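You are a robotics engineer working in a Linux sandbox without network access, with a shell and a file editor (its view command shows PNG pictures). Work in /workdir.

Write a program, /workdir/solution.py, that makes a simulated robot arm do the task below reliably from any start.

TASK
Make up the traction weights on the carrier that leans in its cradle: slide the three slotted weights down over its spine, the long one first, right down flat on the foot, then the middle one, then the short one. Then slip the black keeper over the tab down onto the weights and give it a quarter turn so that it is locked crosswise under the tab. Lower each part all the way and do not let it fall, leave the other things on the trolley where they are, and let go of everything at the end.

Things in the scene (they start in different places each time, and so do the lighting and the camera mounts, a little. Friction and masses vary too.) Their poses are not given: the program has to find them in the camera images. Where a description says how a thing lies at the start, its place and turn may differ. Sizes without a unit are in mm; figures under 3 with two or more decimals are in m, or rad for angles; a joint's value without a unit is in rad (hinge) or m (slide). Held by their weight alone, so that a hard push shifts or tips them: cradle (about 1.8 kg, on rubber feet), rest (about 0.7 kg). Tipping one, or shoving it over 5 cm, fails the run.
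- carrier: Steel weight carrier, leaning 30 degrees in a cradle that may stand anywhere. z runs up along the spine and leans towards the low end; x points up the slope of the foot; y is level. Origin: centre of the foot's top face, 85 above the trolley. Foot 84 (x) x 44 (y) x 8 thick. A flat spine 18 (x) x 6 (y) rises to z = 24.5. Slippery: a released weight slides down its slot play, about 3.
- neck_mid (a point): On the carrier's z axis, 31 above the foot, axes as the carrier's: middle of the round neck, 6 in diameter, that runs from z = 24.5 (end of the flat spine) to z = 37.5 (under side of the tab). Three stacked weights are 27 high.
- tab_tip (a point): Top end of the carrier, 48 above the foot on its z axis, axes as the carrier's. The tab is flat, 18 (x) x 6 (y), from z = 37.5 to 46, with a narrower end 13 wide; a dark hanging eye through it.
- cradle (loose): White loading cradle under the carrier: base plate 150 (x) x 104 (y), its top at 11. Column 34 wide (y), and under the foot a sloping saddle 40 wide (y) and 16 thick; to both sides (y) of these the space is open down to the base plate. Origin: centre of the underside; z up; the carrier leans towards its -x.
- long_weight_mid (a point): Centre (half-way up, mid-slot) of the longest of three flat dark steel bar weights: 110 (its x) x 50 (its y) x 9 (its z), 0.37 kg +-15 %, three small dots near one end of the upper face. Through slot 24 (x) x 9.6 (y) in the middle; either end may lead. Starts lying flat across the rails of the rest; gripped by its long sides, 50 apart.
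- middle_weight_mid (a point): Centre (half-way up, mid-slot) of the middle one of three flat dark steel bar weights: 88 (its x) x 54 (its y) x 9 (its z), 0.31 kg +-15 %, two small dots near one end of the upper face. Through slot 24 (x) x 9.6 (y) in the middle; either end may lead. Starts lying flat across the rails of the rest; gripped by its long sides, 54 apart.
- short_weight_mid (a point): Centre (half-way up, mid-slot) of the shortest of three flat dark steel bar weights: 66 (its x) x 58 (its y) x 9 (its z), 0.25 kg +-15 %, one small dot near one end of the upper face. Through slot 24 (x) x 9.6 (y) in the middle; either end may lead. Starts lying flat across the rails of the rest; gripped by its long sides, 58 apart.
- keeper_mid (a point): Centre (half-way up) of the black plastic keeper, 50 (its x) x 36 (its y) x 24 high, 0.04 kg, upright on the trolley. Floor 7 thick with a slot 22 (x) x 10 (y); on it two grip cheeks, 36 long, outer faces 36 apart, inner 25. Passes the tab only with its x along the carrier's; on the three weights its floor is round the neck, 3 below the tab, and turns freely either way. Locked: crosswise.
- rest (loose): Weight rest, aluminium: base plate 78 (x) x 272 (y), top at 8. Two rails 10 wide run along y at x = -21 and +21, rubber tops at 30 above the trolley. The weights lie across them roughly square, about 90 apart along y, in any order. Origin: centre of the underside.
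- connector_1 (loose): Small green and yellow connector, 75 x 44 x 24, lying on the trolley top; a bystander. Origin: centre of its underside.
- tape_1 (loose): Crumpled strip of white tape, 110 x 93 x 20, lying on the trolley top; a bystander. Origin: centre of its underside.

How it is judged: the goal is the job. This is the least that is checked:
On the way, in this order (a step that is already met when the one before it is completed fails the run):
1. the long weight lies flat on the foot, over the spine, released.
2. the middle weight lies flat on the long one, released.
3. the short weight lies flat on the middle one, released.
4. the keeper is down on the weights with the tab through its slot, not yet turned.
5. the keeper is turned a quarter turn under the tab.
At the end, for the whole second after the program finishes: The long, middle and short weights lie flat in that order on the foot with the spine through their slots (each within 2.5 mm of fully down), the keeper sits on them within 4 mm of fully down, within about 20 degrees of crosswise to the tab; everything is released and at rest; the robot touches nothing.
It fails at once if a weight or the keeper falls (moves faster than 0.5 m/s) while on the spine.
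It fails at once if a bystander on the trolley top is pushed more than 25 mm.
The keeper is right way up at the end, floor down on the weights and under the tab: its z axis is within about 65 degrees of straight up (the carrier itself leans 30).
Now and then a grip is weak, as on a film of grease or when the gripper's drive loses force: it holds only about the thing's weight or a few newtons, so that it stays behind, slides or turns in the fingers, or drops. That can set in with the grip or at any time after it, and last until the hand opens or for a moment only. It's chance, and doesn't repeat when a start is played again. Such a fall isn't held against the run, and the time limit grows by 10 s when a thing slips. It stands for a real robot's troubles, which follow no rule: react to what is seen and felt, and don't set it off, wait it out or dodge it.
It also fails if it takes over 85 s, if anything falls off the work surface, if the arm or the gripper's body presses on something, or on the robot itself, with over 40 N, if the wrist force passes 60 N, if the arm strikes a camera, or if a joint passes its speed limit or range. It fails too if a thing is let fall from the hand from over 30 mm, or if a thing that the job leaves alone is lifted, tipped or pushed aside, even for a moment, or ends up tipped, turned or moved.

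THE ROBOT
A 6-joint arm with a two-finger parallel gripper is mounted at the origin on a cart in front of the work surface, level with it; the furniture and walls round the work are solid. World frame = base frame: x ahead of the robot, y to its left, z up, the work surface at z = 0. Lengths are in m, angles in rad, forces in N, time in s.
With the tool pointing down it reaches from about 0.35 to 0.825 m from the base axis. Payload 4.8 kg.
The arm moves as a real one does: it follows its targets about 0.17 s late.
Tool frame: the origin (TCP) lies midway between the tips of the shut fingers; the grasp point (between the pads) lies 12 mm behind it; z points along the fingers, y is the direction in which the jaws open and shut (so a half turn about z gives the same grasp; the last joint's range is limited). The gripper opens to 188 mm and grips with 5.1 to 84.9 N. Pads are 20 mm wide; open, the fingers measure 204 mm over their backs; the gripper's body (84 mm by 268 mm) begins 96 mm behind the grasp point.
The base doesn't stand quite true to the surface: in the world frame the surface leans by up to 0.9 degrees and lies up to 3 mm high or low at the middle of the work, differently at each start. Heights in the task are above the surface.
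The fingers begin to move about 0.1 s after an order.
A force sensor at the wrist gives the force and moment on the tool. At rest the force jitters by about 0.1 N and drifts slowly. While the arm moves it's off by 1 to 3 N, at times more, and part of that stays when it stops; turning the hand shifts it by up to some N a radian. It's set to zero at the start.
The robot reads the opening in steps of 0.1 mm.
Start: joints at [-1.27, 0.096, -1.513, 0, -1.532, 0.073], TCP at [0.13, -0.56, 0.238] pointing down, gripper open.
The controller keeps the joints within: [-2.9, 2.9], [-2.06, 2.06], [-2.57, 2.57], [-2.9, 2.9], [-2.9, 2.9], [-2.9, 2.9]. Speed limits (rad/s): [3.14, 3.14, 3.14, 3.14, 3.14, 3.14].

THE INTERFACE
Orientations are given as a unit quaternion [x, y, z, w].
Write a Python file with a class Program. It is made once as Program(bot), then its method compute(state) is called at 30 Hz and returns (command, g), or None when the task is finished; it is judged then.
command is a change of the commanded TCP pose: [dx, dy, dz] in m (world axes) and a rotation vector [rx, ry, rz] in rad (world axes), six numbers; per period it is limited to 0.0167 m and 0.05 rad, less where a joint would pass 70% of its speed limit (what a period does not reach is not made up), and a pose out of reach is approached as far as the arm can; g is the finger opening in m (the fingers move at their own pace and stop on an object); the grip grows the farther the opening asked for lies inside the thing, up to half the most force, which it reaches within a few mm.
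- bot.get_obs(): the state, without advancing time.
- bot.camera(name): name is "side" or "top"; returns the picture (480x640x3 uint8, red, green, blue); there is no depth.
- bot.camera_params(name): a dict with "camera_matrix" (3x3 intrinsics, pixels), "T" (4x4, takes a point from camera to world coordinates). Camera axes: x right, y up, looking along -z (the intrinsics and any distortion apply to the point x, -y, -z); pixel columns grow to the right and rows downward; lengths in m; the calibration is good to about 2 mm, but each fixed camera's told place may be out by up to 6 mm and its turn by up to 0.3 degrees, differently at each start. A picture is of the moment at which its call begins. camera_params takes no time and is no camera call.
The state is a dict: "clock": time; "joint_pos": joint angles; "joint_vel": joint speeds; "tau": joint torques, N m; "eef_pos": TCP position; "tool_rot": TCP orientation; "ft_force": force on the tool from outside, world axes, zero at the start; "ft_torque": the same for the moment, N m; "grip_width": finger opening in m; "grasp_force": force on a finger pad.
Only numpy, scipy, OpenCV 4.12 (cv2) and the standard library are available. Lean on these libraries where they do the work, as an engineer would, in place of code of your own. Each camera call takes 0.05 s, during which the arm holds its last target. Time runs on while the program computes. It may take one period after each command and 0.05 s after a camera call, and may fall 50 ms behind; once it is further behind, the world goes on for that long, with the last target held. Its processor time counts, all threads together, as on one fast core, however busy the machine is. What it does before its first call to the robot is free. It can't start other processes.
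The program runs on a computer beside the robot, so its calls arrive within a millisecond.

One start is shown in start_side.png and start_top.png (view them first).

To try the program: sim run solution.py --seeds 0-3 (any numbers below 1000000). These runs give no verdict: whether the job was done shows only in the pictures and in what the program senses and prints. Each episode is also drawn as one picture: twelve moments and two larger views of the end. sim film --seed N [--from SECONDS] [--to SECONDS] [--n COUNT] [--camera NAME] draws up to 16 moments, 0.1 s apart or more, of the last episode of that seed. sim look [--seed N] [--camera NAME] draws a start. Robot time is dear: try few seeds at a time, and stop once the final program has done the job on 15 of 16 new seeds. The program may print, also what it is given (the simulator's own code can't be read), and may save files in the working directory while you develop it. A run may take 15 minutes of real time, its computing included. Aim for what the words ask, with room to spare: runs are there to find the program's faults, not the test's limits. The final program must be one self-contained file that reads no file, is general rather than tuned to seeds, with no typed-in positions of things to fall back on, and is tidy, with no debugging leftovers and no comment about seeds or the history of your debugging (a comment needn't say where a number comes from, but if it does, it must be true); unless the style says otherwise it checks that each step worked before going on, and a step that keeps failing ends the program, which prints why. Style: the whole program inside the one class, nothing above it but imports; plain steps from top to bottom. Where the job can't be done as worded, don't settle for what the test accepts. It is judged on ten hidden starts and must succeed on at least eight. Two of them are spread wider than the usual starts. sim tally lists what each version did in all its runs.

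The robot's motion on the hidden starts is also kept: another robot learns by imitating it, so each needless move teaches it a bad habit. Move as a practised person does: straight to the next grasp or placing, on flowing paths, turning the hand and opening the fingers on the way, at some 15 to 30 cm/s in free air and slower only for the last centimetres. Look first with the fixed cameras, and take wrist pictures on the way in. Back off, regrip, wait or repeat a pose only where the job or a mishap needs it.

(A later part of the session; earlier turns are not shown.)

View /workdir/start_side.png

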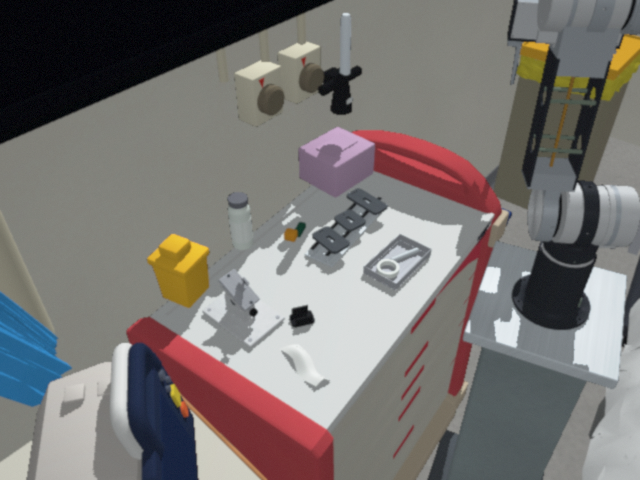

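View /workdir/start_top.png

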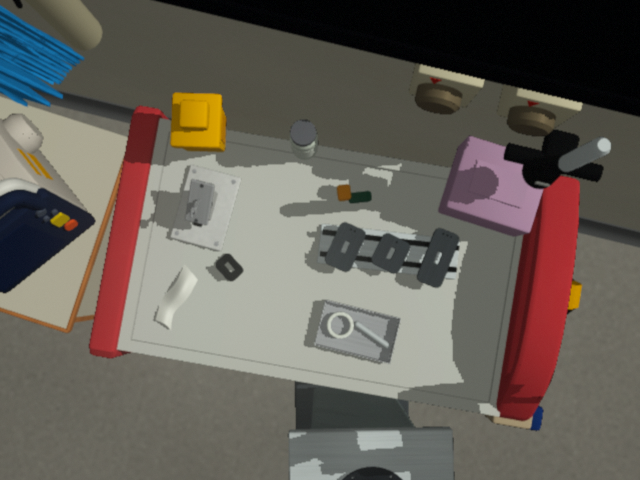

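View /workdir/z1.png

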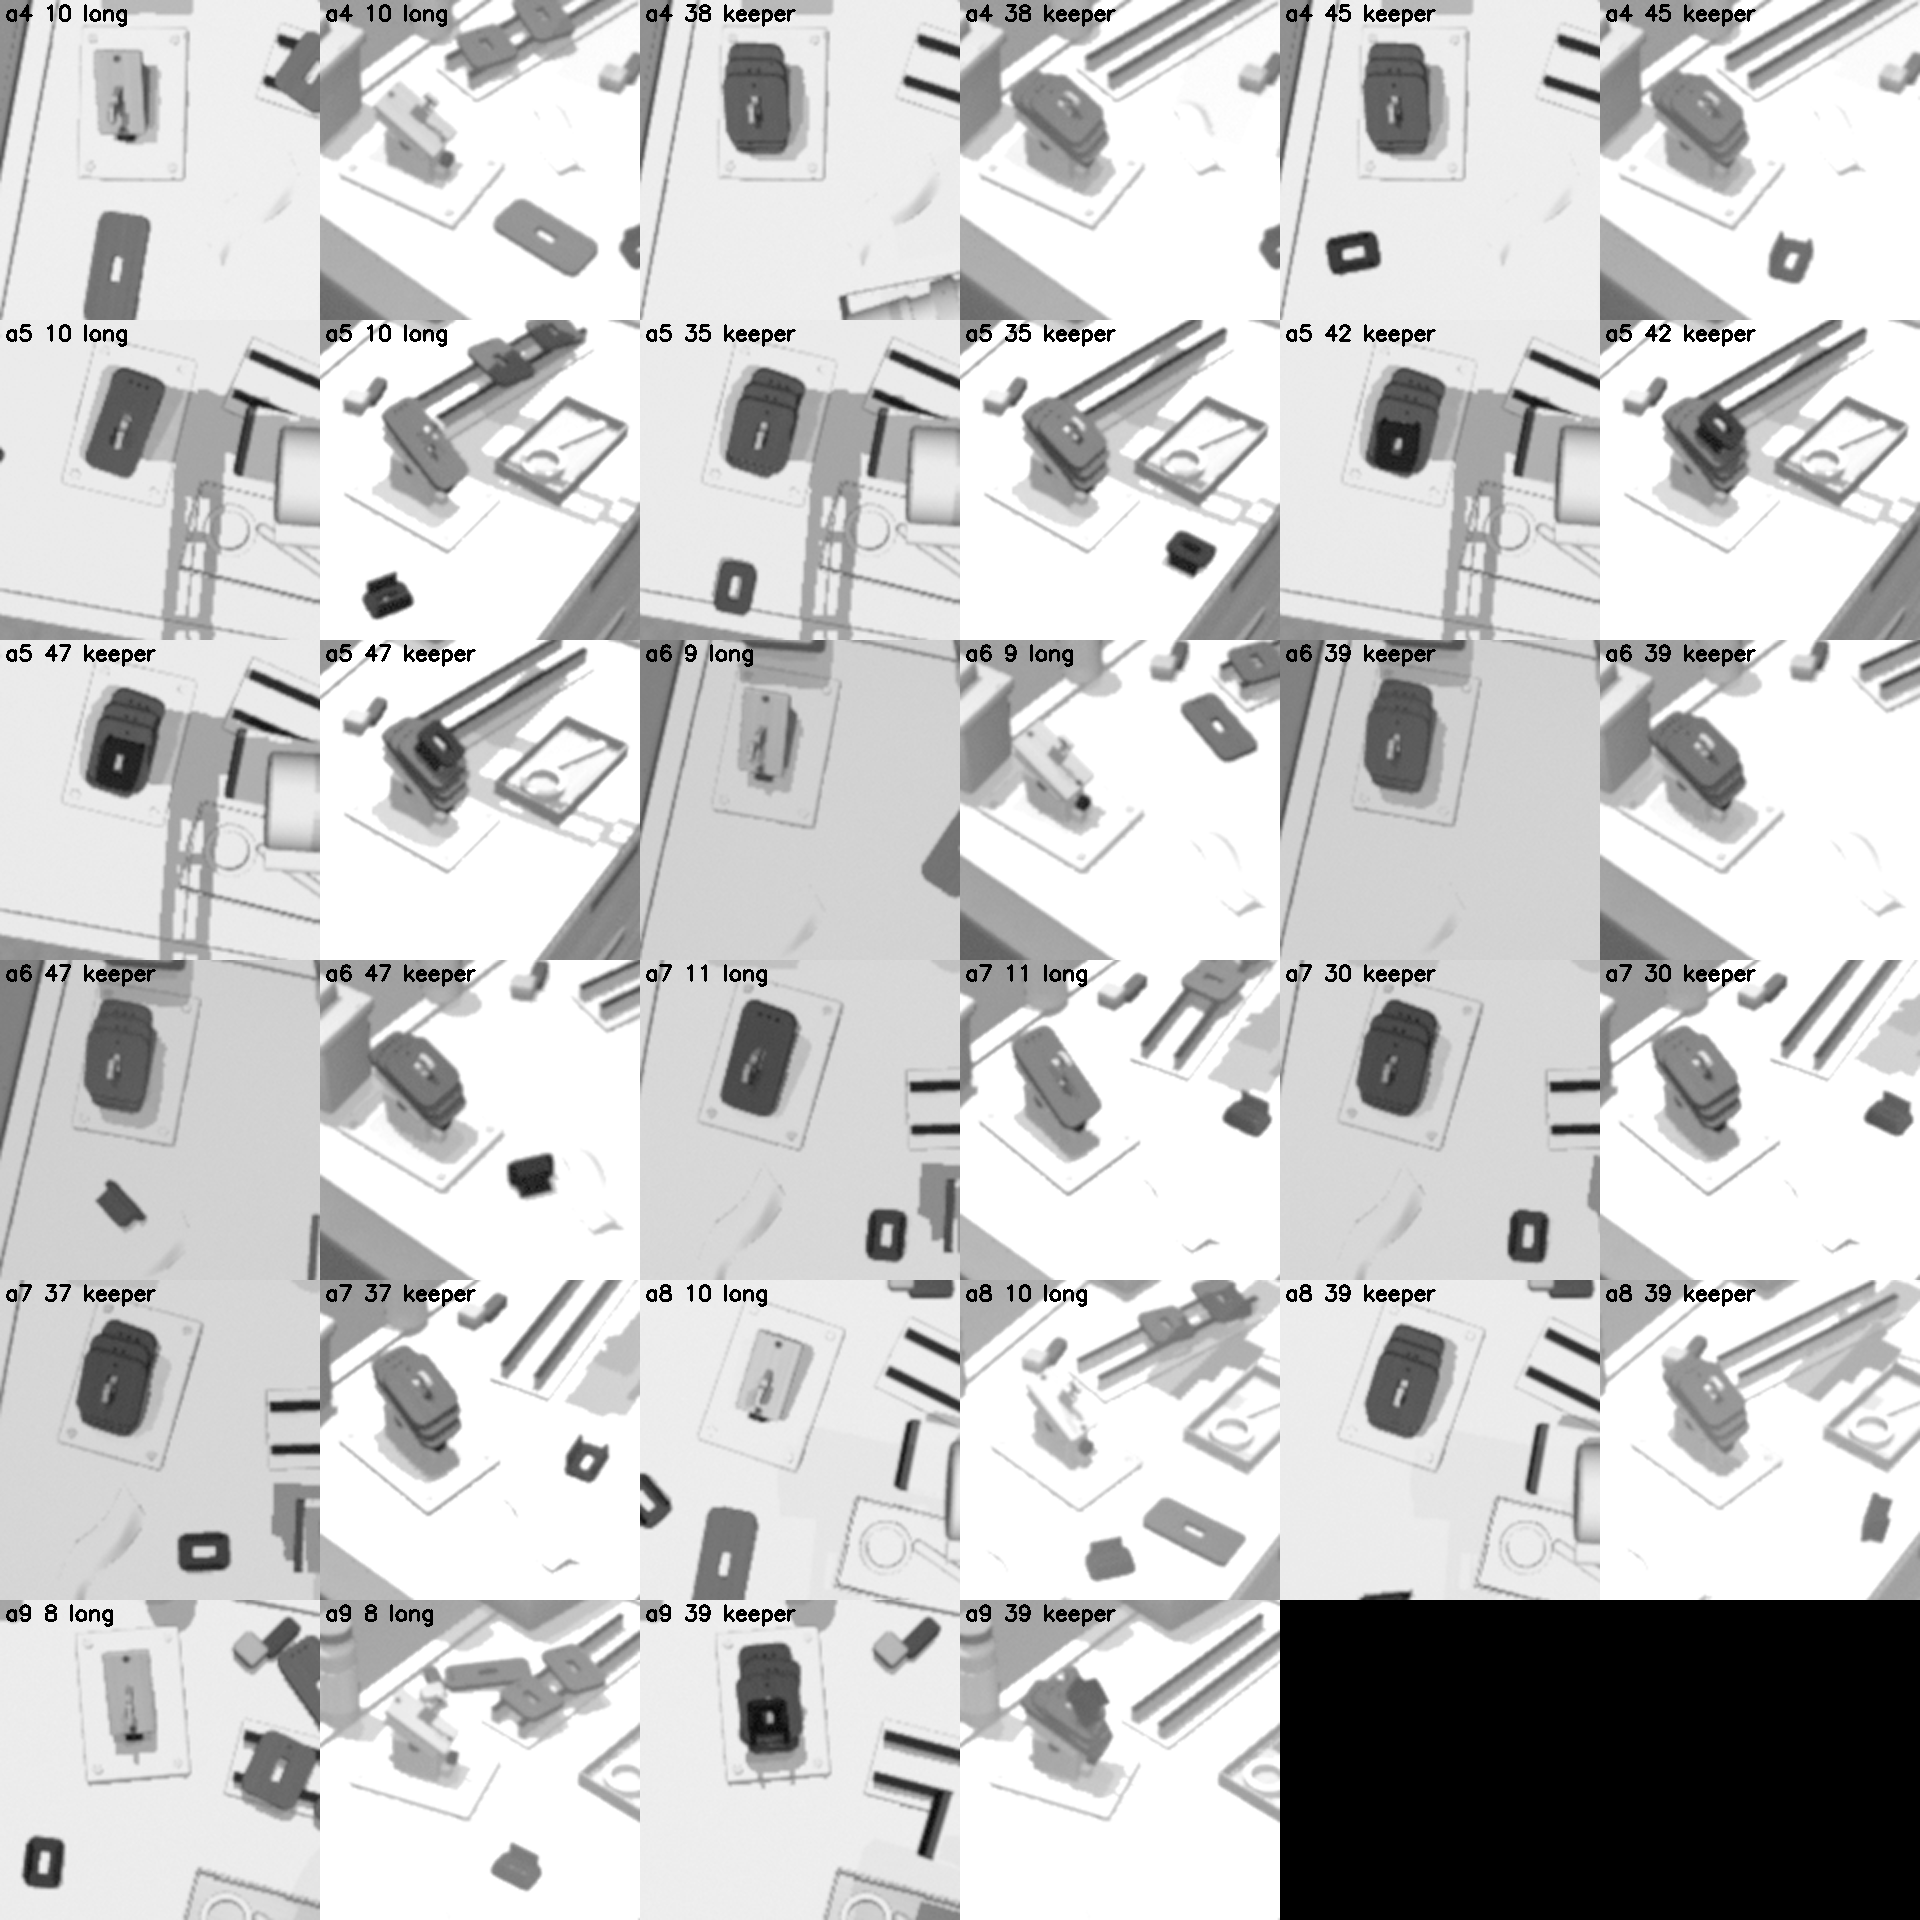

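```bash
cd /workdir; cat > st.py <<'E'
from tv import *
import itertools
np.set_printoptions(precision=1,suppress=True,linewidth=200)
for i in sys.argv[1:]:
    L,V,lens,F=pickle.load(open('data/r%s.pkl'%i,'rb'));out=[]
    for ph,g in itertools.groupby(L,lambda l:l[1]):
        g=list(g)
        if ph.startswith('pick'):
            g=[l for l in g if l[0]['grip_width']>.055+0.016*(ph[5]!='k')][-25:];n=ph[5:]
            pose=[v[6] for v in V if v[0]<=g[-1][0]['clock']][-1];W=pose['surface']@pose[n];st=g[-1][0]
            f=max(l[0]['ft_force'][2] for l in g)-g[0][0]['ft_force'][2]
            out.append('%s %.1f F%.0f'%(n[0],(st['eef_pos'][2]-W[2,3]+Program.SIZE[n][2]/2)*1e3,f))
    print(i,' | '.join(out))
E
python3 st.py 0 1 2 3 4 5 6 7 8 9
python3 - <<'E'
import pickle,cv2,numpy as np
from common import proj
L,V,lens,F=pickle.load(open('keep/a7.pkl','rb'))
for v in V: print('%.1f'%v[0],v[1],v[2],np.round((v[6]['surface']@v[6]['carrier'])[:3,3]*1e3,1) if 'carrier' in v[6] else '',end='; ')
a=V[0][3];b=[v for v in V if v[1]=='recover long'][0][3];u,w=proj(dict(T=V[-1][6]['top'],camera_matrix=lens['top']),L[-1][6][:3,3]).astype(int)
cv2.imwrite('z1.png',cv2.resize(np.clip(128+4*(a.astype(int)-b),0,255).astype('u1')[w-55:w+55,u-55:u+55],None,fx=5,fy=5))
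E
```

View /workdir/z1.png

```text
0 l 2.1 F0 | m 2.0 F3 | s 1.5 F2 | k 10.8 F1
1 l 2.3 F0 | m 0.6 F1 | s 1.0 F2 | k 10.9 F1
2 l 2.1 F1 | m 1.6 F1 | s 1.5 F3 | s 1.4 F3 | k 10.6 F2
3 l 3.9 F8 | m 1.2 F1 | s 1.1 F2 | k 10.7 F2 | k 113.4 F1
4 l 2.3 F1 | l -27.5 F3 | m 2.1 F3 | s 1.8 F3 | k 11.1 F2 | k 11.8 F2 | k 9.2 F0
5 l 2.2 F0 | m 1.2 F1 | s 1.2 F1 | k 11.0 F1 | k 12.7 F2 | k 120.4 F0
6 l 2.6 F0 | l -27.6 F7 | m 1.8 F1 | s 1.4 F2 | k 10.8 F1 | k 12.0 F2
7 l 2.5 F0 | m 1.1 F1 | s 1.2 F1 | k 10.7 F0 | k 10.4 F1 | k 11.2 F1
8 l 1.7 F0 | l -27.8 F0 | m 1.4 F0 | s 1.4 F2 | k 10.8 F1
9 l 2.5 F0 | l -30.1 F1 | m 1.2 F1 | s 1.4 F1 | k 11.0 F1
0.0  top ; 0.0  side ; 3.6 pick long side [580.4 290.1  85.3]; 3.7 pick long top [576.3 288.5  84.5]; 4.1 pick long side [575.5 291.3  86.6]; 4.2 pick long top [575.1 290.8  87.2]; 7.3 carry long side [575.1 290.9  87.3]; 7.3 carry long top [575.3 290.9  87.7]; 10.8 recover long top [576.1 290.7  87.6]; 10.8 recover long side [576.1 290.7  87.6]; 15.3 carry middle side [576.  290.8  87.3]; 15.4 carry middle top [576.  290.7  87.5]; 22.5 carry short side [576.2 290.7  87.4]; 22.6 carry short top [576.2 290.7  87.5]; 29.7 recover keeper top [576.3 290.7  87.4]; 29.7 recover keeper side [576.3 290.7  87.4]; 34.0 carry keeper side [576.3 290.7  87.3]; 34.0 carry keeper top [576.3 290.6  87.5]; 36.6 recover keeper top [576.3 290.6  87.4]; 36.6 recover keeper side [576.3 290.6  87.4]; 41.9 carry keeper side [576.3 290.6  87.4]; 42.0 carry keeper top [576.3 290.6  87.5]; 47.0 end top [576.4 290.6  87.5]; 47.0 end side [576.4 290.6  87.5];
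```

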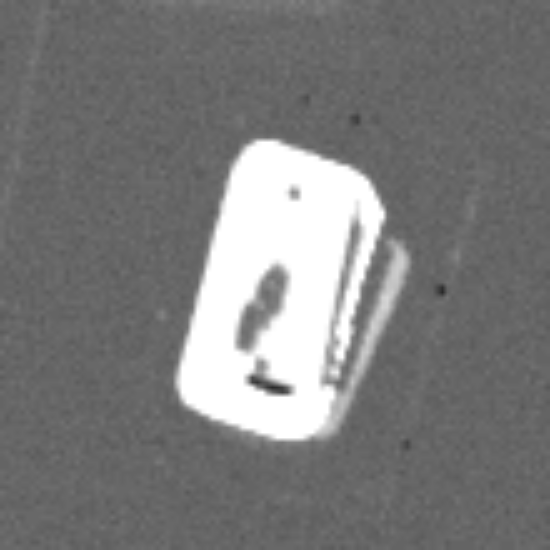

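```bash
cd /workdir; python3 - <<'E'
from ed import *
rep("(0.13, -0.56, 0.238), -1.343","(0.13, -0.56, 0.2387), -1.343")
rep('''        self.edges.update(carrier=self.carrier_edges(), hand=self.hand_edges())
''','''        self.edges.update(carrier=self.carrier_edges(), hand=self.hand_edges())
        self.edges["cradle"] = np.vstack([self.edges["carrier"], self.cradle_edges()])
''')
rep('''        self.steps = self.job()''','''        self.dropped = False  # whether a fallen part may have knocked others aside
        self.first_view = None
        self.steps = self.job()''')
between('    def job(self):','    def survey(','''    def job(self):
        self.survey()
        for name in self.SIZE:
            self.hindered = 0
            for attempt in range(self.TRIES):
                if name == "keeper" and self.world(name)[2, 2] < 0.7:
                    trouble = yield from self.tip_keeper()
                else:
                    trouble = ((yield from self.pick(name, attempt))
                               or (yield from self.carry(name))
                               or (yield from self.thread(name))
                               or (name == "keeper" and (yield from self.lock())))
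                if not trouble:
                    yield from self.release(name)
                    break
                print(f"{name}: {trouble}")
                yield from self.recover(name)
                if self.is_home(name):
                    break
            else:
                raise RuntimeError(f"'{name}' is not in place after {self.TRIES} tries")
        yield from self.follow()
        yield from self.settle()

''')
rep('''        views = self.look()
        found = [self.part_candidates(views[0], name, self.RAIL''','''        views = self.look()
        self.first_view = views[0]
        found = [self.part_candidates(views[0], name, self.RAIL''')
between('    def pick(','    def carry(','''    def pick(self, name, attempt):
        """Flows in over the part and grips it. The first time, the cameras are checked on the way."""
        first = name == "long" and attempt == 0
        self.opening = self.SIZE[name][1] + 0.022
        yield from self.come_over(self.grasp_pose(name))
        if first:
            yield from self.sight_hand()
        if self.dropped and attempt == 0 and not self.find_where_it_lay(name):
            return "it is no longer where it lay"
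        self.move(self.grasp_pose(name) @ self.frame((0, 0, -0.025)), speed=0.12)
        yield from self.follow(0.45)
        if first:
            yield from self.sight_hand()
        trouble = yield from self.grip(self.grasp_pose(name), self.SIZE[name][1])
        self.take_in_hand(name)
        return trouble

    def come_over(self, grasp):
        """Travels towards a point on the line of approach, high enough to clear what is on the way."""
        rise = np.clip(self.goal[2, 3], 0.09, 0.14) - grasp[2, 3]
        self.move(grasp @ self.frame((0, 0, -max(rise, 0.06))))
        yield from self.follow(0.7)

    def grip(self, grasp, width):
        """Comes down the last centimetres, feeling for anything under the fingers, and closes them."""
        self.move(grasp, seconds=1.0)
        self.free = self.force(8)
        if not (yield from self.follow(stop=lambda: self.force()[2] - self.free[2] > 5)):
            self.halt(self.tool(self.state))
            if np.linalg.norm(self.goal[:3, 3] - grasp[:3, 3]) > 0.004:
                self.hindered += 1
                return "a finger landed on something"
            self.move(self.goal @ self.frame((0, 0, -0.001)), seconds=0.2)
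        yield from self.settle()
        self.opening = width - 0.012
        for _ in range(25):
            yield self.command()
            if self.state["grasp_force"] > self.FIRM and abs(self.state["grip_width"] - width) < 0.003:
                return None
        return "no firm grip"

''')
between('    def thread(','    def press_down(','''    def thread(self, name):
        """Lowers the part over the tab and down the spine. If it catches, tries a little to each side."""
        start = min(self.height(name, self.goal) + 0.002, self.TAB_TIP + 0.016)
        offsets = list(self.SEARCH)
        for _ in self.SEARCH:
            run_up = start > self.TAB_TIP + 0.01
            self.move(self.place_pose(name, start, np.multiply(offsets[0], 1e-3)), seconds=0.45)
            yield from self.follow(0.6 if run_up else 1.0)
            if run_up:
                self.free = self.force(8)
            height = yield from self.press_down(name, 0.030 if run_up else 0.020)
            if not self.holding(name):
                return "it slipped from the fingers"
            if height is None:
                return "no seat was felt"
            if -0.003 < height - self.SEAT[name] < (0.009 if self.slid and name == "keeper" else 0.003):
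                return None
            on_tab = height > self.TAB_TIP - 0.005
            on_shoulder = name != "keeper" and abs(height - self.SHOULDER) < 0.003 and not self.slid
            if not (on_tab or on_shoulder):
                return "it came to rest at an unexpected height"

            self.move(self.goal @ self.frame((0, 0, -0.004)), seconds=0.3)
            yield from self.follow()
            believed = self.pose["held"][0, 3]
            self.sight_held(name, self.picture("top"))
            if abs(self.pose["held"][0, 3] - believed) < 0.0015:
                offsets.pop(0)
            start = self.height(name, self.goal)
        raise RuntimeError(f"'{name}' will not go down the spine")

''')
rep("def press_down(self, name):","def press_down(self, name, top_speed):")
rep("(0.010, 0.030))","(0.010, top_speed))")
between('    def release(','    # ------------------------------------------------------------------ poses and','''    def release(self, name):
        """Opens the fingers and draws the hand straight back."""
        on_spine = self.on_spine(self.goal)
        self.opening = max(self.SIZE[name][1], min(self.state["grip_width"], self.opening + 0.012))
        self.opening += 0.034 if on_spine else 0.022
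        for _ in range(20):
            yield self.command()
            if self.state["grip_width"] > self.opening - 0.015:
                break
        high = 0.155 if np.linalg.norm(self.goal[:2, 3] - self.spine()[:2, 3]) < 0.15 else 0.11
        self.move(self.goal @ self.frame((0, 0, max(0.0, high - self.goal[2, 3]) / self.goal[2, 2])), speed=0.12)
        yield from self.follow(0.6)

    # ------------------------------------------------------------------ mishaps

    def recover(self, name):
        """Lets go, clears the view no more than it must, and finds the part again."""
        place = self.tool(self.state)[:3, 3]
        lay = self.world(name)
        stayed = np.linalg.norm(place - lay[:3, 3]) < 0.04 and lay[2, 2] > 0.95
        self.halt(self.track[-1][1] if self.moves else self.goal)
        yield from self.release(name)
        if stayed:
            yield from self.follow()
            if self.find_where_it_lay(name):
                return
        self.dropped = self.dropped or not self.on_spine(self.frame(place))
        for swing in (0.6, 1.1):
            bearing = max(np.arctan2(place[1], place[0]) - swing, -1.2)
            self.move(self.pointing_down((0.42 * np.cos(bearing), 0.42 * np.sin(bearing), 0.2), bearing))
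            yield from self.follow()
            if self.find_anywhere(name):
                return
        raise RuntimeError(f"'{name}' is lost or lies so that it cannot be taken")

    def tip_keeper(self):
        """Rolls a fallen keeper 60 degrees towards upright and lowers it, so that it topples onward when let go."""
        keeper, up = self.world("keeper"), np.array([0, 0, 1.0])
        on_cheek = abs(keeper[2, 1]) > 0.5
        width = self.SIZE["keeper"][0 if on_cheek else 1]
        across = keeper[:3, 0 if on_cheek else 1]
        centre = keeper[:3, 3] - (0.0085 if on_cheek else 0) * keeper[:3, 2]
        bearing = np.arctan2(centre[1], centre[0])
        level = self.pointing_down(centre, bearing + self.yaw(self.frame(
            turn=(0, 0, np.arctan2(across[1], across[0]) + np.pi / 2 - bearing))))
        lift = np.cross(keeper[:3, 2], up) @ level[:3, 1]
        roll = np.sign(lift) if abs(lift) > 0.3 else -1
        grasp = level @ self.frame(turn=(0, -roll * np.radians(15), 0)) @ self.frame((0, 0, 0.005))

        self.opening = width + 0.022
        yield from self.come_over(grasp)
        self.move(grasp @ self.frame((0, 0, -0.03)), speed=0.12)
        yield from self.follow(0.45)
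        trouble = yield from self.grip(grasp, width)
        if trouble:
            return trouble

        # The leaning hand must keep off the carrier, and the wrist off the robot's base.
        def room(pose):
            body = pose[:3, 3] - 0.15 * pose[:3, 2] + np.linspace(-0.134, 0.134, 7)[:, None] * pose[:3, 1]
            wrist = pose[:3, 3] - 0.37 * pose[:3, 2]
            return min(np.linalg.norm(body[:, :2] - self.spine()[:2, 3], axis=1).min() - 0.1,
                       np.hypot(*wrist[:2]) - 0.31, 0.72 - np.hypot(*wrist[:2]), 0.05)

        raised = (*centre[:2], 0.031 + (self.pose["surface"] @ self.frame(centre - self.pose["surface"][:3, 3]))[2, 3]
                  - centre[2])
        options = [self.pointing_down(raised, bearing + yaw) @ self.frame(turn=(0, roll * np.radians(45), 0))
                   @ self.frame((0, 0, 0.005)) for yaw in np.radians(np.arange(-105, 106, 15))]
        tipped = max(options, key=lambda pose: room(pose) - 0.005 * np.linalg.norm(self.difference(pose, grasp)))
        self.move(self.frame((0, 0, 0.03)) @ grasp, seconds=0.5)
        yield from self.follow(0.6)
        self.move(self.frame((0, 0, 0.01)) @ tipped)
        yield from self.follow(0.9)
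        self.move(tipped, seconds=0.5)
        yield from self.follow()
        yield from self.settle()
        return "it lay toppled and has been tipped towards upright"

''')
rep("else -0.003\n        along","else -0.002\n        along")
rep('''    def firm(self, name):
        return self.holding(name) and self.state["grasp_force"] > self.FIRM

''','')
# models by name
rep('self.match(view, self.edges[name], pose, 2)','self.match(view, name, pose, 2)')
rep('''        edges = np.vstack([self.edges["carrier"], self.cradle_edges()])
        upward = edges[edges[:, 5] > 0.5]''','''        upward = self.edges["cradle"][self.edges["cradle"][:, 5] > 0.5]''')
rep('''        return max((pose for _, pose in found[:12]),
                   key=lambda pose: self.match(views[0], edges, pose, 1) + self.match(views[1], edges, pose, 10))''','''        return max((pose for _, pose in found[:12]), key=lambda pose: (
            self.match(views[0], "cradle", pose, 1) + self.match(views[1], "cradle", pose, 10)))''')
rep("outline = self.edges[name][self.edges[name][:, 5] > 0.5]","outline = np.hstack(self.footprint(name))")
rep("outline[:, 6:8] @ turn","outline[:, 3:5] @ turn")
between('    def find_where_it_lay(','    def sight_hand(','''    def find_where_it_lay(self, name):
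        """Looks from the side for a part that has hardly moved."""
        view, old = self.picture("side"), self.pose[name]
        poses = [old @ self.frame((x, y, 0), (0, 0, yaw)) for x in np.arange(-0.012, 0.013, 0.004)
                 for y in (-0.004, 0, 0.004) for yaw in (-0.1, 0, 0.1)]
        pose = max(poses, key=lambda pose: self.match(view, name, self.pose["surface"] @ pose, 0))
        self.believe(name, pose, [2, 2, 0.2], [0.1, 0.1, 3])
        return self.fit(name, [view], needed=0.42, alone=True)

    def find_anywhere(self, name):
        """Looks for a part on the spine or fallen on the trolley. The likeliest poses are fitted and compared."""
        views, half = self.look(), self.SIZE[name][2] / 2
        to_surface = np.linalg.inv(self.pose["surface"])

        def score(pose, reach):
            return sum(self.match(view, name, pose, reach) for view in views)

        def best(poses, reach=1):
            return max(poses, key=lambda pose: score(pose, reach))

        # Each option is a pose and how many degrees its tilt is in doubt.
        yaws = np.radians(np.arange(-90, 90, 15)) if name == "keeper" else [0]
        options = [(best([self.spine() @ self.frame((x, 0, height + half), (0, 0, yaw))
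                          for x in (-0.008, -0.003) for yaw in yaws]), doubt)
                   for height, doubt in ((self.SEAT[name], 0.3), (max(self.SHOULDER, self.SEAT[name] + 0.007), 3))]
        if name == "keeper":
            for pixel in self.new_dark_spots(views[0]):
                for turn, height in self.KEEPER_RESTS:
                    yaws = np.radians(np.arange(0, 360 if 0 < np.linalg.norm(turn) < 3 else 180, 15))
                    places = [self.seen_at(pixel, floor + height) for floor in (0, self.RAIL_TOP)]
                    options.append((best([self.frame(place, (0, 0, yaw)) @ self.frame(turn=turn)
                                          for place in places for yaw in yaws], 4), 3))
        else:
            others = [self.world(other) for other in self.WEIGHTS[self.WEIGHTS.index(name) + 1:]] + [self.spine()]
            found = [pose for _, pose in sorted(self.part_candidates(views[0], name, 0.015), key=lambda item: -item[0])
                     if all(np.linalg.norm(pose[:2, 3] - other[:2, 3]) > 0.02 for other in others)]
            tilts = np.radians(np.arange(-36, 37, 12))
            for pose in found[:2]:
                pixel, turn = self.project("top", pose[:3, 3]), (0, 0, self.yaw(pose))
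                options.append((best([self.frame(self.seen_at(pixel, floor + half), turn)
                                      for floor in (0, 0.011, self.RAIL_TOP, self.RAIL_TOP + 0.009)]), 0.3))
                options.append((best([self.frame(self.seen_at(pixel, z), turn) @ self.frame(turn=(a, b, 0))
                                      for z in np.arange(0.008, 0.05, 0.008) for a in tilts for b in tilts]), 6))

        fitted = []
        for pose, doubt in sorted(options, key=lambda option: -score(option[0], 4))[:6]:
            self.believe(name, to_surface @ pose, [3, 3, doubt], [doubt, doubt, 5])
            if self.fit(name, views, needed=0.3, alone=True):
                fitted.append((score(self.world(name), 0) - (0.04 if doubt > 1 else 0), self.pose[name]))
        print("   options", [(round(float(o[0]), 2), np.round((self.pose["surface"] @ o[1])[:3, 3] * 1e3).tolist(), np.round(o[1][2, :3], 2).tolist()) for o in fitted])
        merit, pose = max(fitted, key=lambda item: item[0], default=(0, self.pose[name]))
        self.believe(name, pose, [1] * 3, [1] * 3)
        return merit > 1.0

    def new_dark_spots(self, view):
        """Pixels of the keeper's last place and of compact dark things that were not there at the start."""
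        def darkness(grey):
            smooth = cv2.GaussianBlur(grey, (0, 0), 3)
            return np.log(cv2.morphologyEx(smooth, cv2.MORPH_CLOSE, np.ones((35, 35))) + 10) - np.log(smooth + 10)

        fresh = cv2.GaussianBlur(darkness(view["grey"]) - darkness(self.first_view["grey"]), (0, 0), 4)
        pixels = np.argwhere((fresh == cv2.dilate(fresh, np.ones((21, 21)))) & (fresh > 0.15))[:, ::-1]
        places = self.unproject("top", pixels, 0.012)
        pixels = pixels[np.abs(np.hypot(places[:, 0], places[:, 1]) - 0.53) < 0.28]
        sight = self.pose["top"][:3, 3]
        pixels = sorted(pixels, key=lambda pixel: -fresh[pixel[1], pixel[0]] * self.changed_in_side(pixel))
        return pixels[:4]

    def seen_at(self, pixel, height):
        """The point this high above the surface that the top camera sees at a pixel."""
        point = self.unproject("top", np.array([pixel]), height)[0]
        above = (np.linalg.inv(self.pose["surface"]) @ self.frame(point))[2, 3]
        return self.unproject("top", np.array([pixel]), 2 * height - above)[0]

''')
between('    def new_dark_spots(','    def seen_at(','''    def dark_spots(self, views):
        """Pixels in the top picture of the compact things near the surface that look darkest to both cameras."""
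        maps = []
        for view in views:
            smooth = np.log(cv2.GaussianBlur(view["grey"], (0, 0), 2.5) + 10)
            dark = cv2.morphologyEx(smooth, cv2.MORPH_BLACKHAT, np.ones((33, 33)))
            maps.append(cv2.GaussianBlur(dark, (0, 0), 4))
        pixels = np.argwhere((maps[0] == cv2.dilate(maps[0], np.ones((15, 15)))) & (maps[0] > 0.15))[:, ::-1]
        places = self.unproject("top", pixels, 0.015)
        from_side = self.sample(maps[1], self.project("side", places)[None])[0]
        merit = maps[0][pixels[:, 1], pixels[:, 0]] * from_side * (np.abs(np.hypot(*places.T[:2]) - 0.53) < 0.28)
        return pixels[np.argsort(-merit)[:4]]

''')
rep("self.new_dark_spots(views[0])","self.dark_spots(views)")
rep("        self.first_view = None\n","");rep("        self.first_view = views[0]\n","")
between('    def sight_held(','    # ------------------------------------------------------------------ fitting','''    def sight_held(self, name, view):
        """Measures how the part sits in the fingers; it may have slid or turned between the pads."""
        held = self.pose["held"]

        def score(pose):
            return self.match(view, name, view["tool"] @ pose, 0) - 0.15 * abs(pose[2, 0] - held[2, 0])

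        if not self.slid and self.fit("held", [view], name, needed=0.45):
            return
        pose = max((self.frame((x, 0, 0), (0, pitch, 0)) @ held for x in np.arange(-0.015, 0.016, 0.0025)
                    for pitch in np.radians(np.arange(-32, 33, 8))), key=score)
        if self.slid or score(pose) > score(held) + 0.1:
            self.slid = True
            self.believe("held", pose, [3, 0.2, 1], [0.2, 3, 0.3])
            if not self.fit("held", [view], name, alone=True):
                self.pose["held"] = held

''')
rep('''    def fit(self, name, views, edges=None, needed=0.35):
        """Iterated Kalman update of a thing, the surface and the cameras. Undone if the edges are not there."""
        edges = self.edges[name] if edges is None else edges
''','''    def fit(self, name, views, model=None, needed=0.35, alone=False):
        """Iterated Kalman update of a thing and, unless alone, of the surface and the cameras with it.

        It is undone, and False returned, if less than the needed share of the model's edges is found.
        """
''')
rep("self.visible(view, edges, pose)\n                if","self.visible(view, model or name, pose)\n                if")
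rep("self.sensitivity(name, view, points, pixels, normals)\n","self.sensitivity(name, view, points, pixels, normals, alone)\n")
rep("def sensitivity(self, name, view, points, pixels, normals):","def sensitivity(self, name, view, points, pixels, normals, alone):")
rep("in movers:\n","in movers[:1 if alone else 3]:\n")
between('    def visible(','    def best_shift(','''    def visible(self, view, model, pose):
        """The edge points that the camera sees: places, pixels, normals in the picture and reverse shares."""
        camera, edges = view["camera"], self.edges[model]
        sight = (self.pose[camera][:3, 3] - pose[:3, 3]) @ pose[:3, :3] - edges[:, :3]
        sight /= np.linalg.norm(sight, axis=1, keepdims=True)
        facing, beyond = (edges[:, 3:6] * sight).sum(1), (edges[:, 6:9] * sight).sum(1)
        seen = (facing > np.where(edges[:, 9] > 0, 0, 0.2)) & ((beyond < 0) | (beyond >= edges[:, 9]))
        edges, sight = edges[seen], sight[seen]
        points = edges[:, :3] @ pose[:3, :3].T + pose[:3, 3]
        pixels = self.project(camera, points)

        seen = np.all((pixels > 4) & (pixels < (636, 476)), axis=1)
        if model == "keeper":
            seen &= ~self.pierces(self.KEEPER_BOXES, edges[:, :3], sight, -np.inf)
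        tool, jaw = view["tool"], view["gap"] / 2
        hand = [[(-0.0245, -0.133, -0.221), (0.0245, 0.133, -0.126)],
                [(-0.014, jaw - 0.002, -0.125), (0.014, jaw + 0.012, 0.003)],
                [(-0.014, -jaw - 0.012, -0.125), (0.014, -jaw + 0.002, 0.003)]]
        seen &= ~self.pierces(hand, (points - tool[:3, 3]) @ tool[:3, :3], sight @ pose[:3, :3].T @ tool[:3, :3], 0.007)

        along = self.project(camera, points + 1e-3 * np.cross(edges[:, 3:6], edges[:, 6:9]) @ pose[:3, :3].T) - pixels
        normals = along[:, ::-1] * (-1, 1) / (np.linalg.norm(along, axis=1, keepdims=True) + 1e-12)
        return points[seen], pixels[seen], normals[seen], edges[seen, 10]

    @staticmethod
    def pierces(boxes, starts, rays, beyond):
        """Which lines pass through one of the boxes (pairs of corners) farther along than beyond."""
        low, high = (np.array(boxes).transpose(1, 2, 0)[..., None] - starts.T[:, None]) / (rays.T[:, None] + 1e-9)
        enter, leave = np.minimum(low, high).max(0), np.maximum(low, high).min(0)
        return np.any((enter < leave) & (leave > beyond), axis=0)

    def match(self, view, model, pose, reach):
        """How well a model at this pose agrees with the picture, if it may shift by some pixels."""
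        _, pixels, normals, reverse = self.visible(view, model, pose)
        return self.best_shift(view, pixels, normals, reverse, reach)[0] if len(pixels) >= 12 else 0.0

''')
between('    def part_edges(','    def carrier_edges(','''    def footprint(self, name):
        """Points and normals, from dark to light, round a part and round its slot."""
        keeper = name == "keeper"
        points, out = self.outline(*self.SIZE[name][:2], 0.010 if keeper else 0.012)
        slot, inward = self.outline(*((0.022, 0.010) if keeper else (0.024, 0.0096)), 0.001)
        return np.vstack([points, slot]), np.vstack([out, -inward])

    def prism(self, points, out, low, high, reverse):
        """The upper and lower rims of an upright prism, as they can appear in its silhouette."""
        z = np.array([0, 0, 1.0])
        return [self.edge(points + height * z, *normals, band=1, reverse=reverse)
                for height, face in ((low, -z), (high, z)) for normals in ((face, out), (out, face))]

    def part_edges(self, name):
        if name != "keeper":
            return np.vstack(self.prism(*self.footprint(name), -0.0045, 0.0045, 0.6))
        x, y, _ = np.eye(3)
        rows = self.prism(*self.footprint(name), -0.012, -0.005, 0)
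        points, out = self.outline(0.036, 0.0055, 0.0001)
        for s in (1, -1):
            rows += self.prism(points + s * 0.01525 * y, out, -0.005, 0.012, 0)[2:]
            for t, (side, face) in itertools.product((1, -1), ((0.018, s * y), (0.0125, -s * y))):
                ends = (t * 0.018, s * side, -0.004), (t * 0.018, s * side, 0.012)
                rows += [self.line(*ends, face, t * x, band=1), self.line(*ends, t * x, face, band=1)]
        return np.vstack(rows)

''')
rep('''    FRAMES =''','''    # Boxes just inside the keeper's cheeks and floor, and the turns and centre heights in which it can rest.
    KEEPER_BOXES = 1e-3 * np.array([[(-17.5, 13, -11), (17.5, 17.5, 11.5)], [(-17.5, -17.5, -11), (17.5, -13, 11.5)],
                                    [(-21, 6, -11.5), (21, 14, -5.5)], [(-21, -14, -11.5), (21, -6, -5.5)],
                                    [(12, -10, -11.5), (24, 10, -5.5)], [(-24, -10, -11.5), (-12, 10, -5.5)]])
    KEEPER_RESTS = (((0, 0, 0), 0.012), ((np.pi, 0, 0), 0.012), ((np.pi / 2, 0, 0), 0.018), ((0, 1.96, 0), 0.021))
    FRAMES =''')
save()
E
cat > t5.py <<'E'
from tv import *
def mk(c,g,tool,gap):
    g=g.astype('f4');level = 8 * (cv2.blur(g, (5, 5)) + 10)
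    return dict(camera=c,grey=g,slope=cv2.merge([cv2.Sobel(g,-1,1,0)/level,cv2.Sobel(g,-1,0,1)/level]),tool=tool,gap=gap)
o=[]
for f in sys.argv[1:]:
    L,V,lens,F=pickle.load(open(f,'rb'));last=-9
    for k,(t,ph,c,g,tool,gap,pose,cov) in enumerate(V):
        if ph.startswith('recover') and c=='top':
            P=Program(Bot(load(0)));P.pose=dict(pose);P.cov=cov.copy();v=[mk(*x[2:6]) for x in V[k:k+2]];P.look=lambda:v;n=ph[8:]
            t0=time.time();r=P.find_anywhere(n);print(f,'%.0f'%t,n,r,'%.2fs'%(time.time()-t0))
            for x in v:
                I=draw(P,x,[(n,P.world(n))],4);u,w=(P.project(x['camera'],P.world(n)[:3,3])*4).astype(int);I=cv2.copyMakeBorder(I,200,200,200,200,0)[w+80:w+320,u+80:u+320].copy()
                cv2.putText(I,'%s %.0f %s'%(f[5:-4],t,r),(5,20),0,.6,(255,0,0),2);o.append(I)
while len(o)%8:o.append(o[0]*0)
cv2.imwrite('z1.png',cv2.vconcat([cv2.hconcat(o[i:i+8]) for i in range(0,len(o),8)]))
E
python3 tv.py 0 24 | cut -c1-170; python3 t5.py keep/a*.pkl
```

View /workdir/z1.png

```text
0 0.84 [0.511 0.222] -24.9 l [0.89, 0.61] 4.7 | m [0.87, 0.61] 0.9 | s [0.71, 0.59] 1.5 | k [0.73, 0.66] 1.7 | c [0.63, 0.68] 0.4
1 0.87 [0.595 0.264] 12.3 l [0.77, 0.61] 2.5 | m [0.83, 0.53] 2.2 | s [0.76, 0.58] 0.4 | k [0.87, 0.74] 1.3 | c [0.69, 0.74] 0.4
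2 0.87 [0.532 0.303] -1.8 l [0.82, 0.64] 3.6 | m [0.81, 0.62] 1.5 | s [0.8, 0.58] 4.7 | k [0.82, 0.67] 0.8 | c [0.64, 0.63] 0.5
3 0.88 [0.486 0.204] -2.0 l [0.88, 0.63] 0.6 | m [0.77, 0.64] 2.3 | s [0.9, 0.6] 0.5 | k [0.86, 0.56] 4.8 | c [0.6, 0.66] 0.4
4 0.85 [0.588 0.319] -2.4 l [0.88, 0.57] 1.4 | m [0.89, 0.56] 1.3 | s [0.87, 0.58] 3.9 | k [0.76, 0.76] 2.9 | c [0.66, 0.62] 0.7
5 0.81 [0.465 0.149] -14.6 l [0.84, 0.59] 1.3 | m [0.81, 0.59] 1.5 | s [0.81, 0.61] 1.5 | k [0.87, 0.59] 1.4 | c [0.7, 0.6] 1.1
6 0.81 [0.61  0.318] -9.2 l [0.84, 0.68] 1.5 | m [0.83, 0.67] 0.8 | s [0.78, 0.67] 2.3 | k [0.87, 0.61] 0.9 | c [0.61, 0.57] 1.3
7 0.84 [0.581 0.29 ] -16.7 l [0.8, 0.59] 1.5 | m [0.67, 0.53] 0.6 | s [0.7, 0.56] 0.7 | k [0.81, 0.67] 2.0 | c [0.65, 0.62] 2.5
8 0.84 [0.52  0.158] -20.2 l [0.9, 0.64] 2.6 | m [0.86, 0.65] 1.8 | s [0.88, 0.64] 0.6 | k [0.87, 0.73] 1.6 | c [0.72, 0.61] 1.1
9 0.84 [0.575 0.152] 5.8 l [0.87, 0.69] 4.3 | m [0.81, 0.52] 1.1 | s [0.74, 0.56] 4.1 | k [0.81, 0.63] 2.7 | c [0.67, 0.6] 1.8
10 0.83 [0.568 0.309] -19.4 l [0.79, 0.52] 2.3 | m [0.81, 0.58] 1.4 | s [0.78, 0.52] 2.0 | k [0.81, 0.87] 0.9 | c [0.65, 0.61] 0.8
11 0.80 [0.586 0.275] -24.3 l [0.89, 0.59] 5.8 | m [0.84, 0.58] 1.6 | s [0.8, 0.6] 2.1 | k [0.8, 0.71] 2.6 | c [0.55, 0.52] 1.6
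12 0.84 [0.55  0.233] -18.8 l [0.7, 0.65] 2.4 | m [0.73, 0.64] 1.0 | s [0.79, 0.63] 1.0 | k [0.84, 0.56] 15.5 | c [0.67, 0.59] 0.8
13 0.83 [0.592 0.267] -15.4 l [0.64, 0.6] 3.9 | m [0.67, 0.61] 1.5 | s [0.86, 0.55] 4.2 | k [0.81, 0.73] 1.3 | c [0.66, 0.59] 0.8
14 0.81 [0.574 0.222] 9.1 l [0.83, 0.62] 1.6 | m [0.8, 0.6] 1.5 | s [0.76, 0.64] 1.0 | k [0.81, 0.75] 1.2 | c [0.7, 0.7] 1.1
15 0.82 [0.508 0.211] -23.3 l [0.77, 0.6] 2.2 | m [0.78, 0.62] 1.2 | s [0.78, 0.63] 0.6 | k [0.87, 0.61] 1.5 | c [0.6, 0.64] 0.6
16 0.82 [0.559 0.227] -11.7 l [0.74, 0.61] 2.9 | m [0.83, 0.61] 1.3 | s [0.79, 0.71] 1.0 | k [0.81, 0.71] 5.6 | c [0.69, 0.65] 0.2
17 0.80 [0.596 0.199] -10.6 l [0.81, 0.61] 3.2 | m [0.74, 0.69] 1.1 | s [0.63, 0.71] 0.8 | k [0.79, 0.64] 3.6 | c [0.69, 0.62] 0.6
18 0.81 [0.521 0.214] -10.1 l [0.84, 0.63] 1.7 | m [0.72, 0.57] 1.2 | s [0.79, 0.59] 1.3 | k [0.78, 0.65] 1.6 | c [0.6, 0.66] 3.4
19 0.80 [0.454 0.31 ] -23.5 l [0.64, 0.56] 2.7 | m [0.77, 0.59] 1.3 | s [0.69, 0.62] 1.1 | k [0.76, 0.69] 3.3 | c [0.62, 0.67] 0.5
20 0.75 [0.481 0.207] -5.3 l [0.81, 0.65] 2.5 | m [0.77, 0.66] 0.6 | s [0.8, 0.68] 1.3 | k [0.75, 0.54] 5.8 | c [0.58, 0.46] 0.3
21 0.81 [0.587 0.221] -8.5 l [0.76, 0.56] 5.8 | m [0.65, 0.66] 3.4 | s [0.74, 0.69] 1.0 | k [0.73, 0.58] 1.0 | c [0.64, 0.59] 1.6
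22 0.82 [0.547 0.172] 0.4 l [0.8, 0.63] 1.2 | m [0.76, 0.55] 1.9 | s [0.84, 0.58] 0.5 | k [0.82, 0.79] 1.3 | c [0.77, 0.62] 0.6
23 0.71 [0.597 0.215] 5.0 l [0.85, 0.65] 1.3 | m [0.83, 0.64] 3.0 | s [0.82, 0.62] 0.1 | k [0.86, 0.74] 2.7 | c [0.63, 0.53] 0.9
   options [(1.69, [426.0, 338.0, 6.0], [-0.01, 0.07, 1.0]), (1.73, [426.0, 338.0, 7.0], [0.01, 0.01, 1.0]), (1.28, [554.0, -18.0, 20.0], [-0.02, -0.41, 0.91]), (1.21, [554.0, -12.0, 36.0], [0.0, -0.01, 1.0])]
keep/a4.pkl 10 long True 0.44s
   options [(1.71, [329.0, 305.0, 15.0], [-0.02, 0.01, 1.0]), (1.37, [330.0, 306.0, 19.0], [-0.89, -0.07, -0.44]), (1.48, [329.0, 304.0, 13.0], [0.05, -0.04, -1.0])]
keep/a4.pkl 38 keeper True 0.44s
   options [(1.75, [443.0, 381.0, 13.0], [0.01, -0.02, 1.0]), (1.49, [442.0, 386.0, 19.0], [-0.94, 0.09, -0.33]), (1.64, [444.0, 381.0, -1.0], [-0.02, 0.04, -1.0]), (1.76, [444.0, 380.0, 13.0], [0.03, -0.02, 1.0]), (1.29, [373.0, -78.0, 51.0], [0.12, 0.99, -0.04])]
keep/a4.pkl 45 keeper True 0.43s
   options [(1.25, [399.0, -172.0, 33.0], [-0.56, -0.56, 0.62]), (1.61, [459.0, 153.0, 86.0], [0.5, 0.06, 0.86]), (1.21, [370.0, 87.0, 3.0], [0.02, 0.22, 0.97])]
keep/a5.pkl 10 long True 0.44s
   options [(1.75, [302.0, 187.0, 10.0], [-0.05, -0.02, -1.0]), (1.75, [301.0, 187.0, 10.0], [-0.01, -0.03, -1.0]), (1.63, [303.0, 188.0, 14.0], [-0.03, -0.03, 1.0]), (1.43, [431.0, -170.0, 7.0], [0.02, 1.0, -0.03])]
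keep/a5.pkl 35 keeper True 0.46s
   options [(1.38, [428.0, -176.0, 6.0], [0.02, 1.0, 0.01]), (1.31, [434.0, 161.0, 126.0], [0.49, 0.13, 0.86]), (1.32, [437.0, 154.0, 114.0], [0.13, -0.48, 0.87]), (1.23, [425.0, -176.0, 7.0], [0.03, 0.02, -1.0])]
keep/a5.pkl 42 keeper True 0.45s
   options [(1.45, [430.0, -168.0, 9.0], [0.05, 1.0, 0.01]), (1.38, [437.0, 159.0, 127.0], [0.43, -0.25, 0.87]), (1.35, [437.0, 158.0, 113.0], [0.5, -0.03, 0.87])]
keep/a5.pkl 47 keeper True 0.45s
   options [(1.38, [438.0, 160.0, 127.0], [0.46, 0.28, 0.84]), (1.35, [437.0, 158.0, 113.0], [0.5, -0.03, 0.87])]
keep/a5.pkl 49 keeper True 0.44s
   options [(1.73, [512.0, 125.0, 5.0], [0.01, 0.0, 1.0]), (1.7, [512.0, 125.0, 5.0], [-0.02, 0.04, 1.0]), (1.08, [486.0, -34.0, 16.0], [0.38, 0.01, 0.92])]
keep/a6.pkl 9 long True 0.45s
   options [(1.77, [325.0, 228.0, 15.0], [0.01, 0.02, 1.0]), (1.19, [646.0, -433.0, 16.0], [0.08, 1.0, -0.02]), (1.43, [323.0, 231.0, 18.0], [-0.92, -0.03, -0.4])]
keep/a6.pkl 39 keeper True 0.45s
   options [(1.76, [461.0, 330.0, 19.0], [-0.02, 1.0, 0.0])]
keep/a6.pkl 47 keeper True 0.45s
   options [(1.76, [461.0, 330.0, 19.0], [-0.02, 1.0, -0.0]), (1.3, [462.0, 329.0, 24.0], [-0.98, 0.04, -0.21])]
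keep/a6.pkl 48 keeper True 0.45s
   options [(1.57, [571.0, 291.0, 89.0], [0.5, 0.03, 0.87])]
keep/a7.pkl 11 long True 0.45s
   options [(1.76, [404.0, 180.0, 12.0], [0.03, 0.02, 1.0]), (1.76, [405.0, 179.0, 12.0], [-0.02, 0.02, 1.0]), (1.34, [403.0, 179.0, 17.0], [-0.9, -0.03, -0.43]), (1.49, [406.0, 179.0, 12.0], [0.03, -0.02, -1.0]), (1.51, [405.0, 179.0, 11.0], [0.0, -0.02, -1.0])]
keep/a7.pkl 30 keeper True 0.48s
   options [(1.77, [410.0, 222.0, 13.0], [0.04, -0.03, 1.0]), (1.77, [410.0, 222.0, 12.0], [0.06, -0.02, 1.0]), (1.45, [410.0, 225.0, 15.0], [-0.91, 0.05, -0.42]), (1.6, [411.0, 223.0, -1.0], [0.0, 0.01, -1.0]), (1.42, [411.0, 221.0, 9.0], [-0.0, 0.02, -1.0])]
keep/a7.pkl 37 keeper True 0.46s
   options [(1.68, [341.0, 213.0, 5.0], [0.0, 0.0, 1.0]), (1.62, [341.0, 213.0, 4.0], [-0.01, 0.09, 1.0]), (1.31, [522.0, -3.0, 28.0], [0.01, 0.14, 0.99]), (1.21, [522.0, -3.0, 33.0], [0.0, -0.01, 1.0]), (0.81, [508.0, 164.0, 84.0], [0.5, -0.01, 0.87]), (0.83, [504.0, 163.0, 113.0], [0.45, -0.0, 0.89])]
keep/a8.pkl 10 long True 0.47s
   options [(1.74, [301.0, 192.0, 18.0], [-0.0, 1.0, -0.02])]
keep/a8.pkl 39 keeper True 0.47s
   options [(1.74, [301.0, 192.0, 18.0], [-0.0, 1.0, -0.02])]
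keep/a8.pkl 40 keeper True 0.47s
   options [(1.55, [581.0, -40.0, 6.0], [-0.05, 0.05, 1.0]), (1.57, [581.0, -41.0, 4.0], [0.01, -0.0, 1.0])]
keep/a9.pkl 8 long True 0.45s
   options [(1.22, [472.0, -9.0, 13.0], [-0.07, 1.0, -0.0])]
keep/a9.pkl 39 keeper True 0.46s
   options [(1.04, [534.0, 152.0, 46.0], [-0.91, 0.06, -0.4])]
keep/a9.pkl 40 keeper True 0.46s
```

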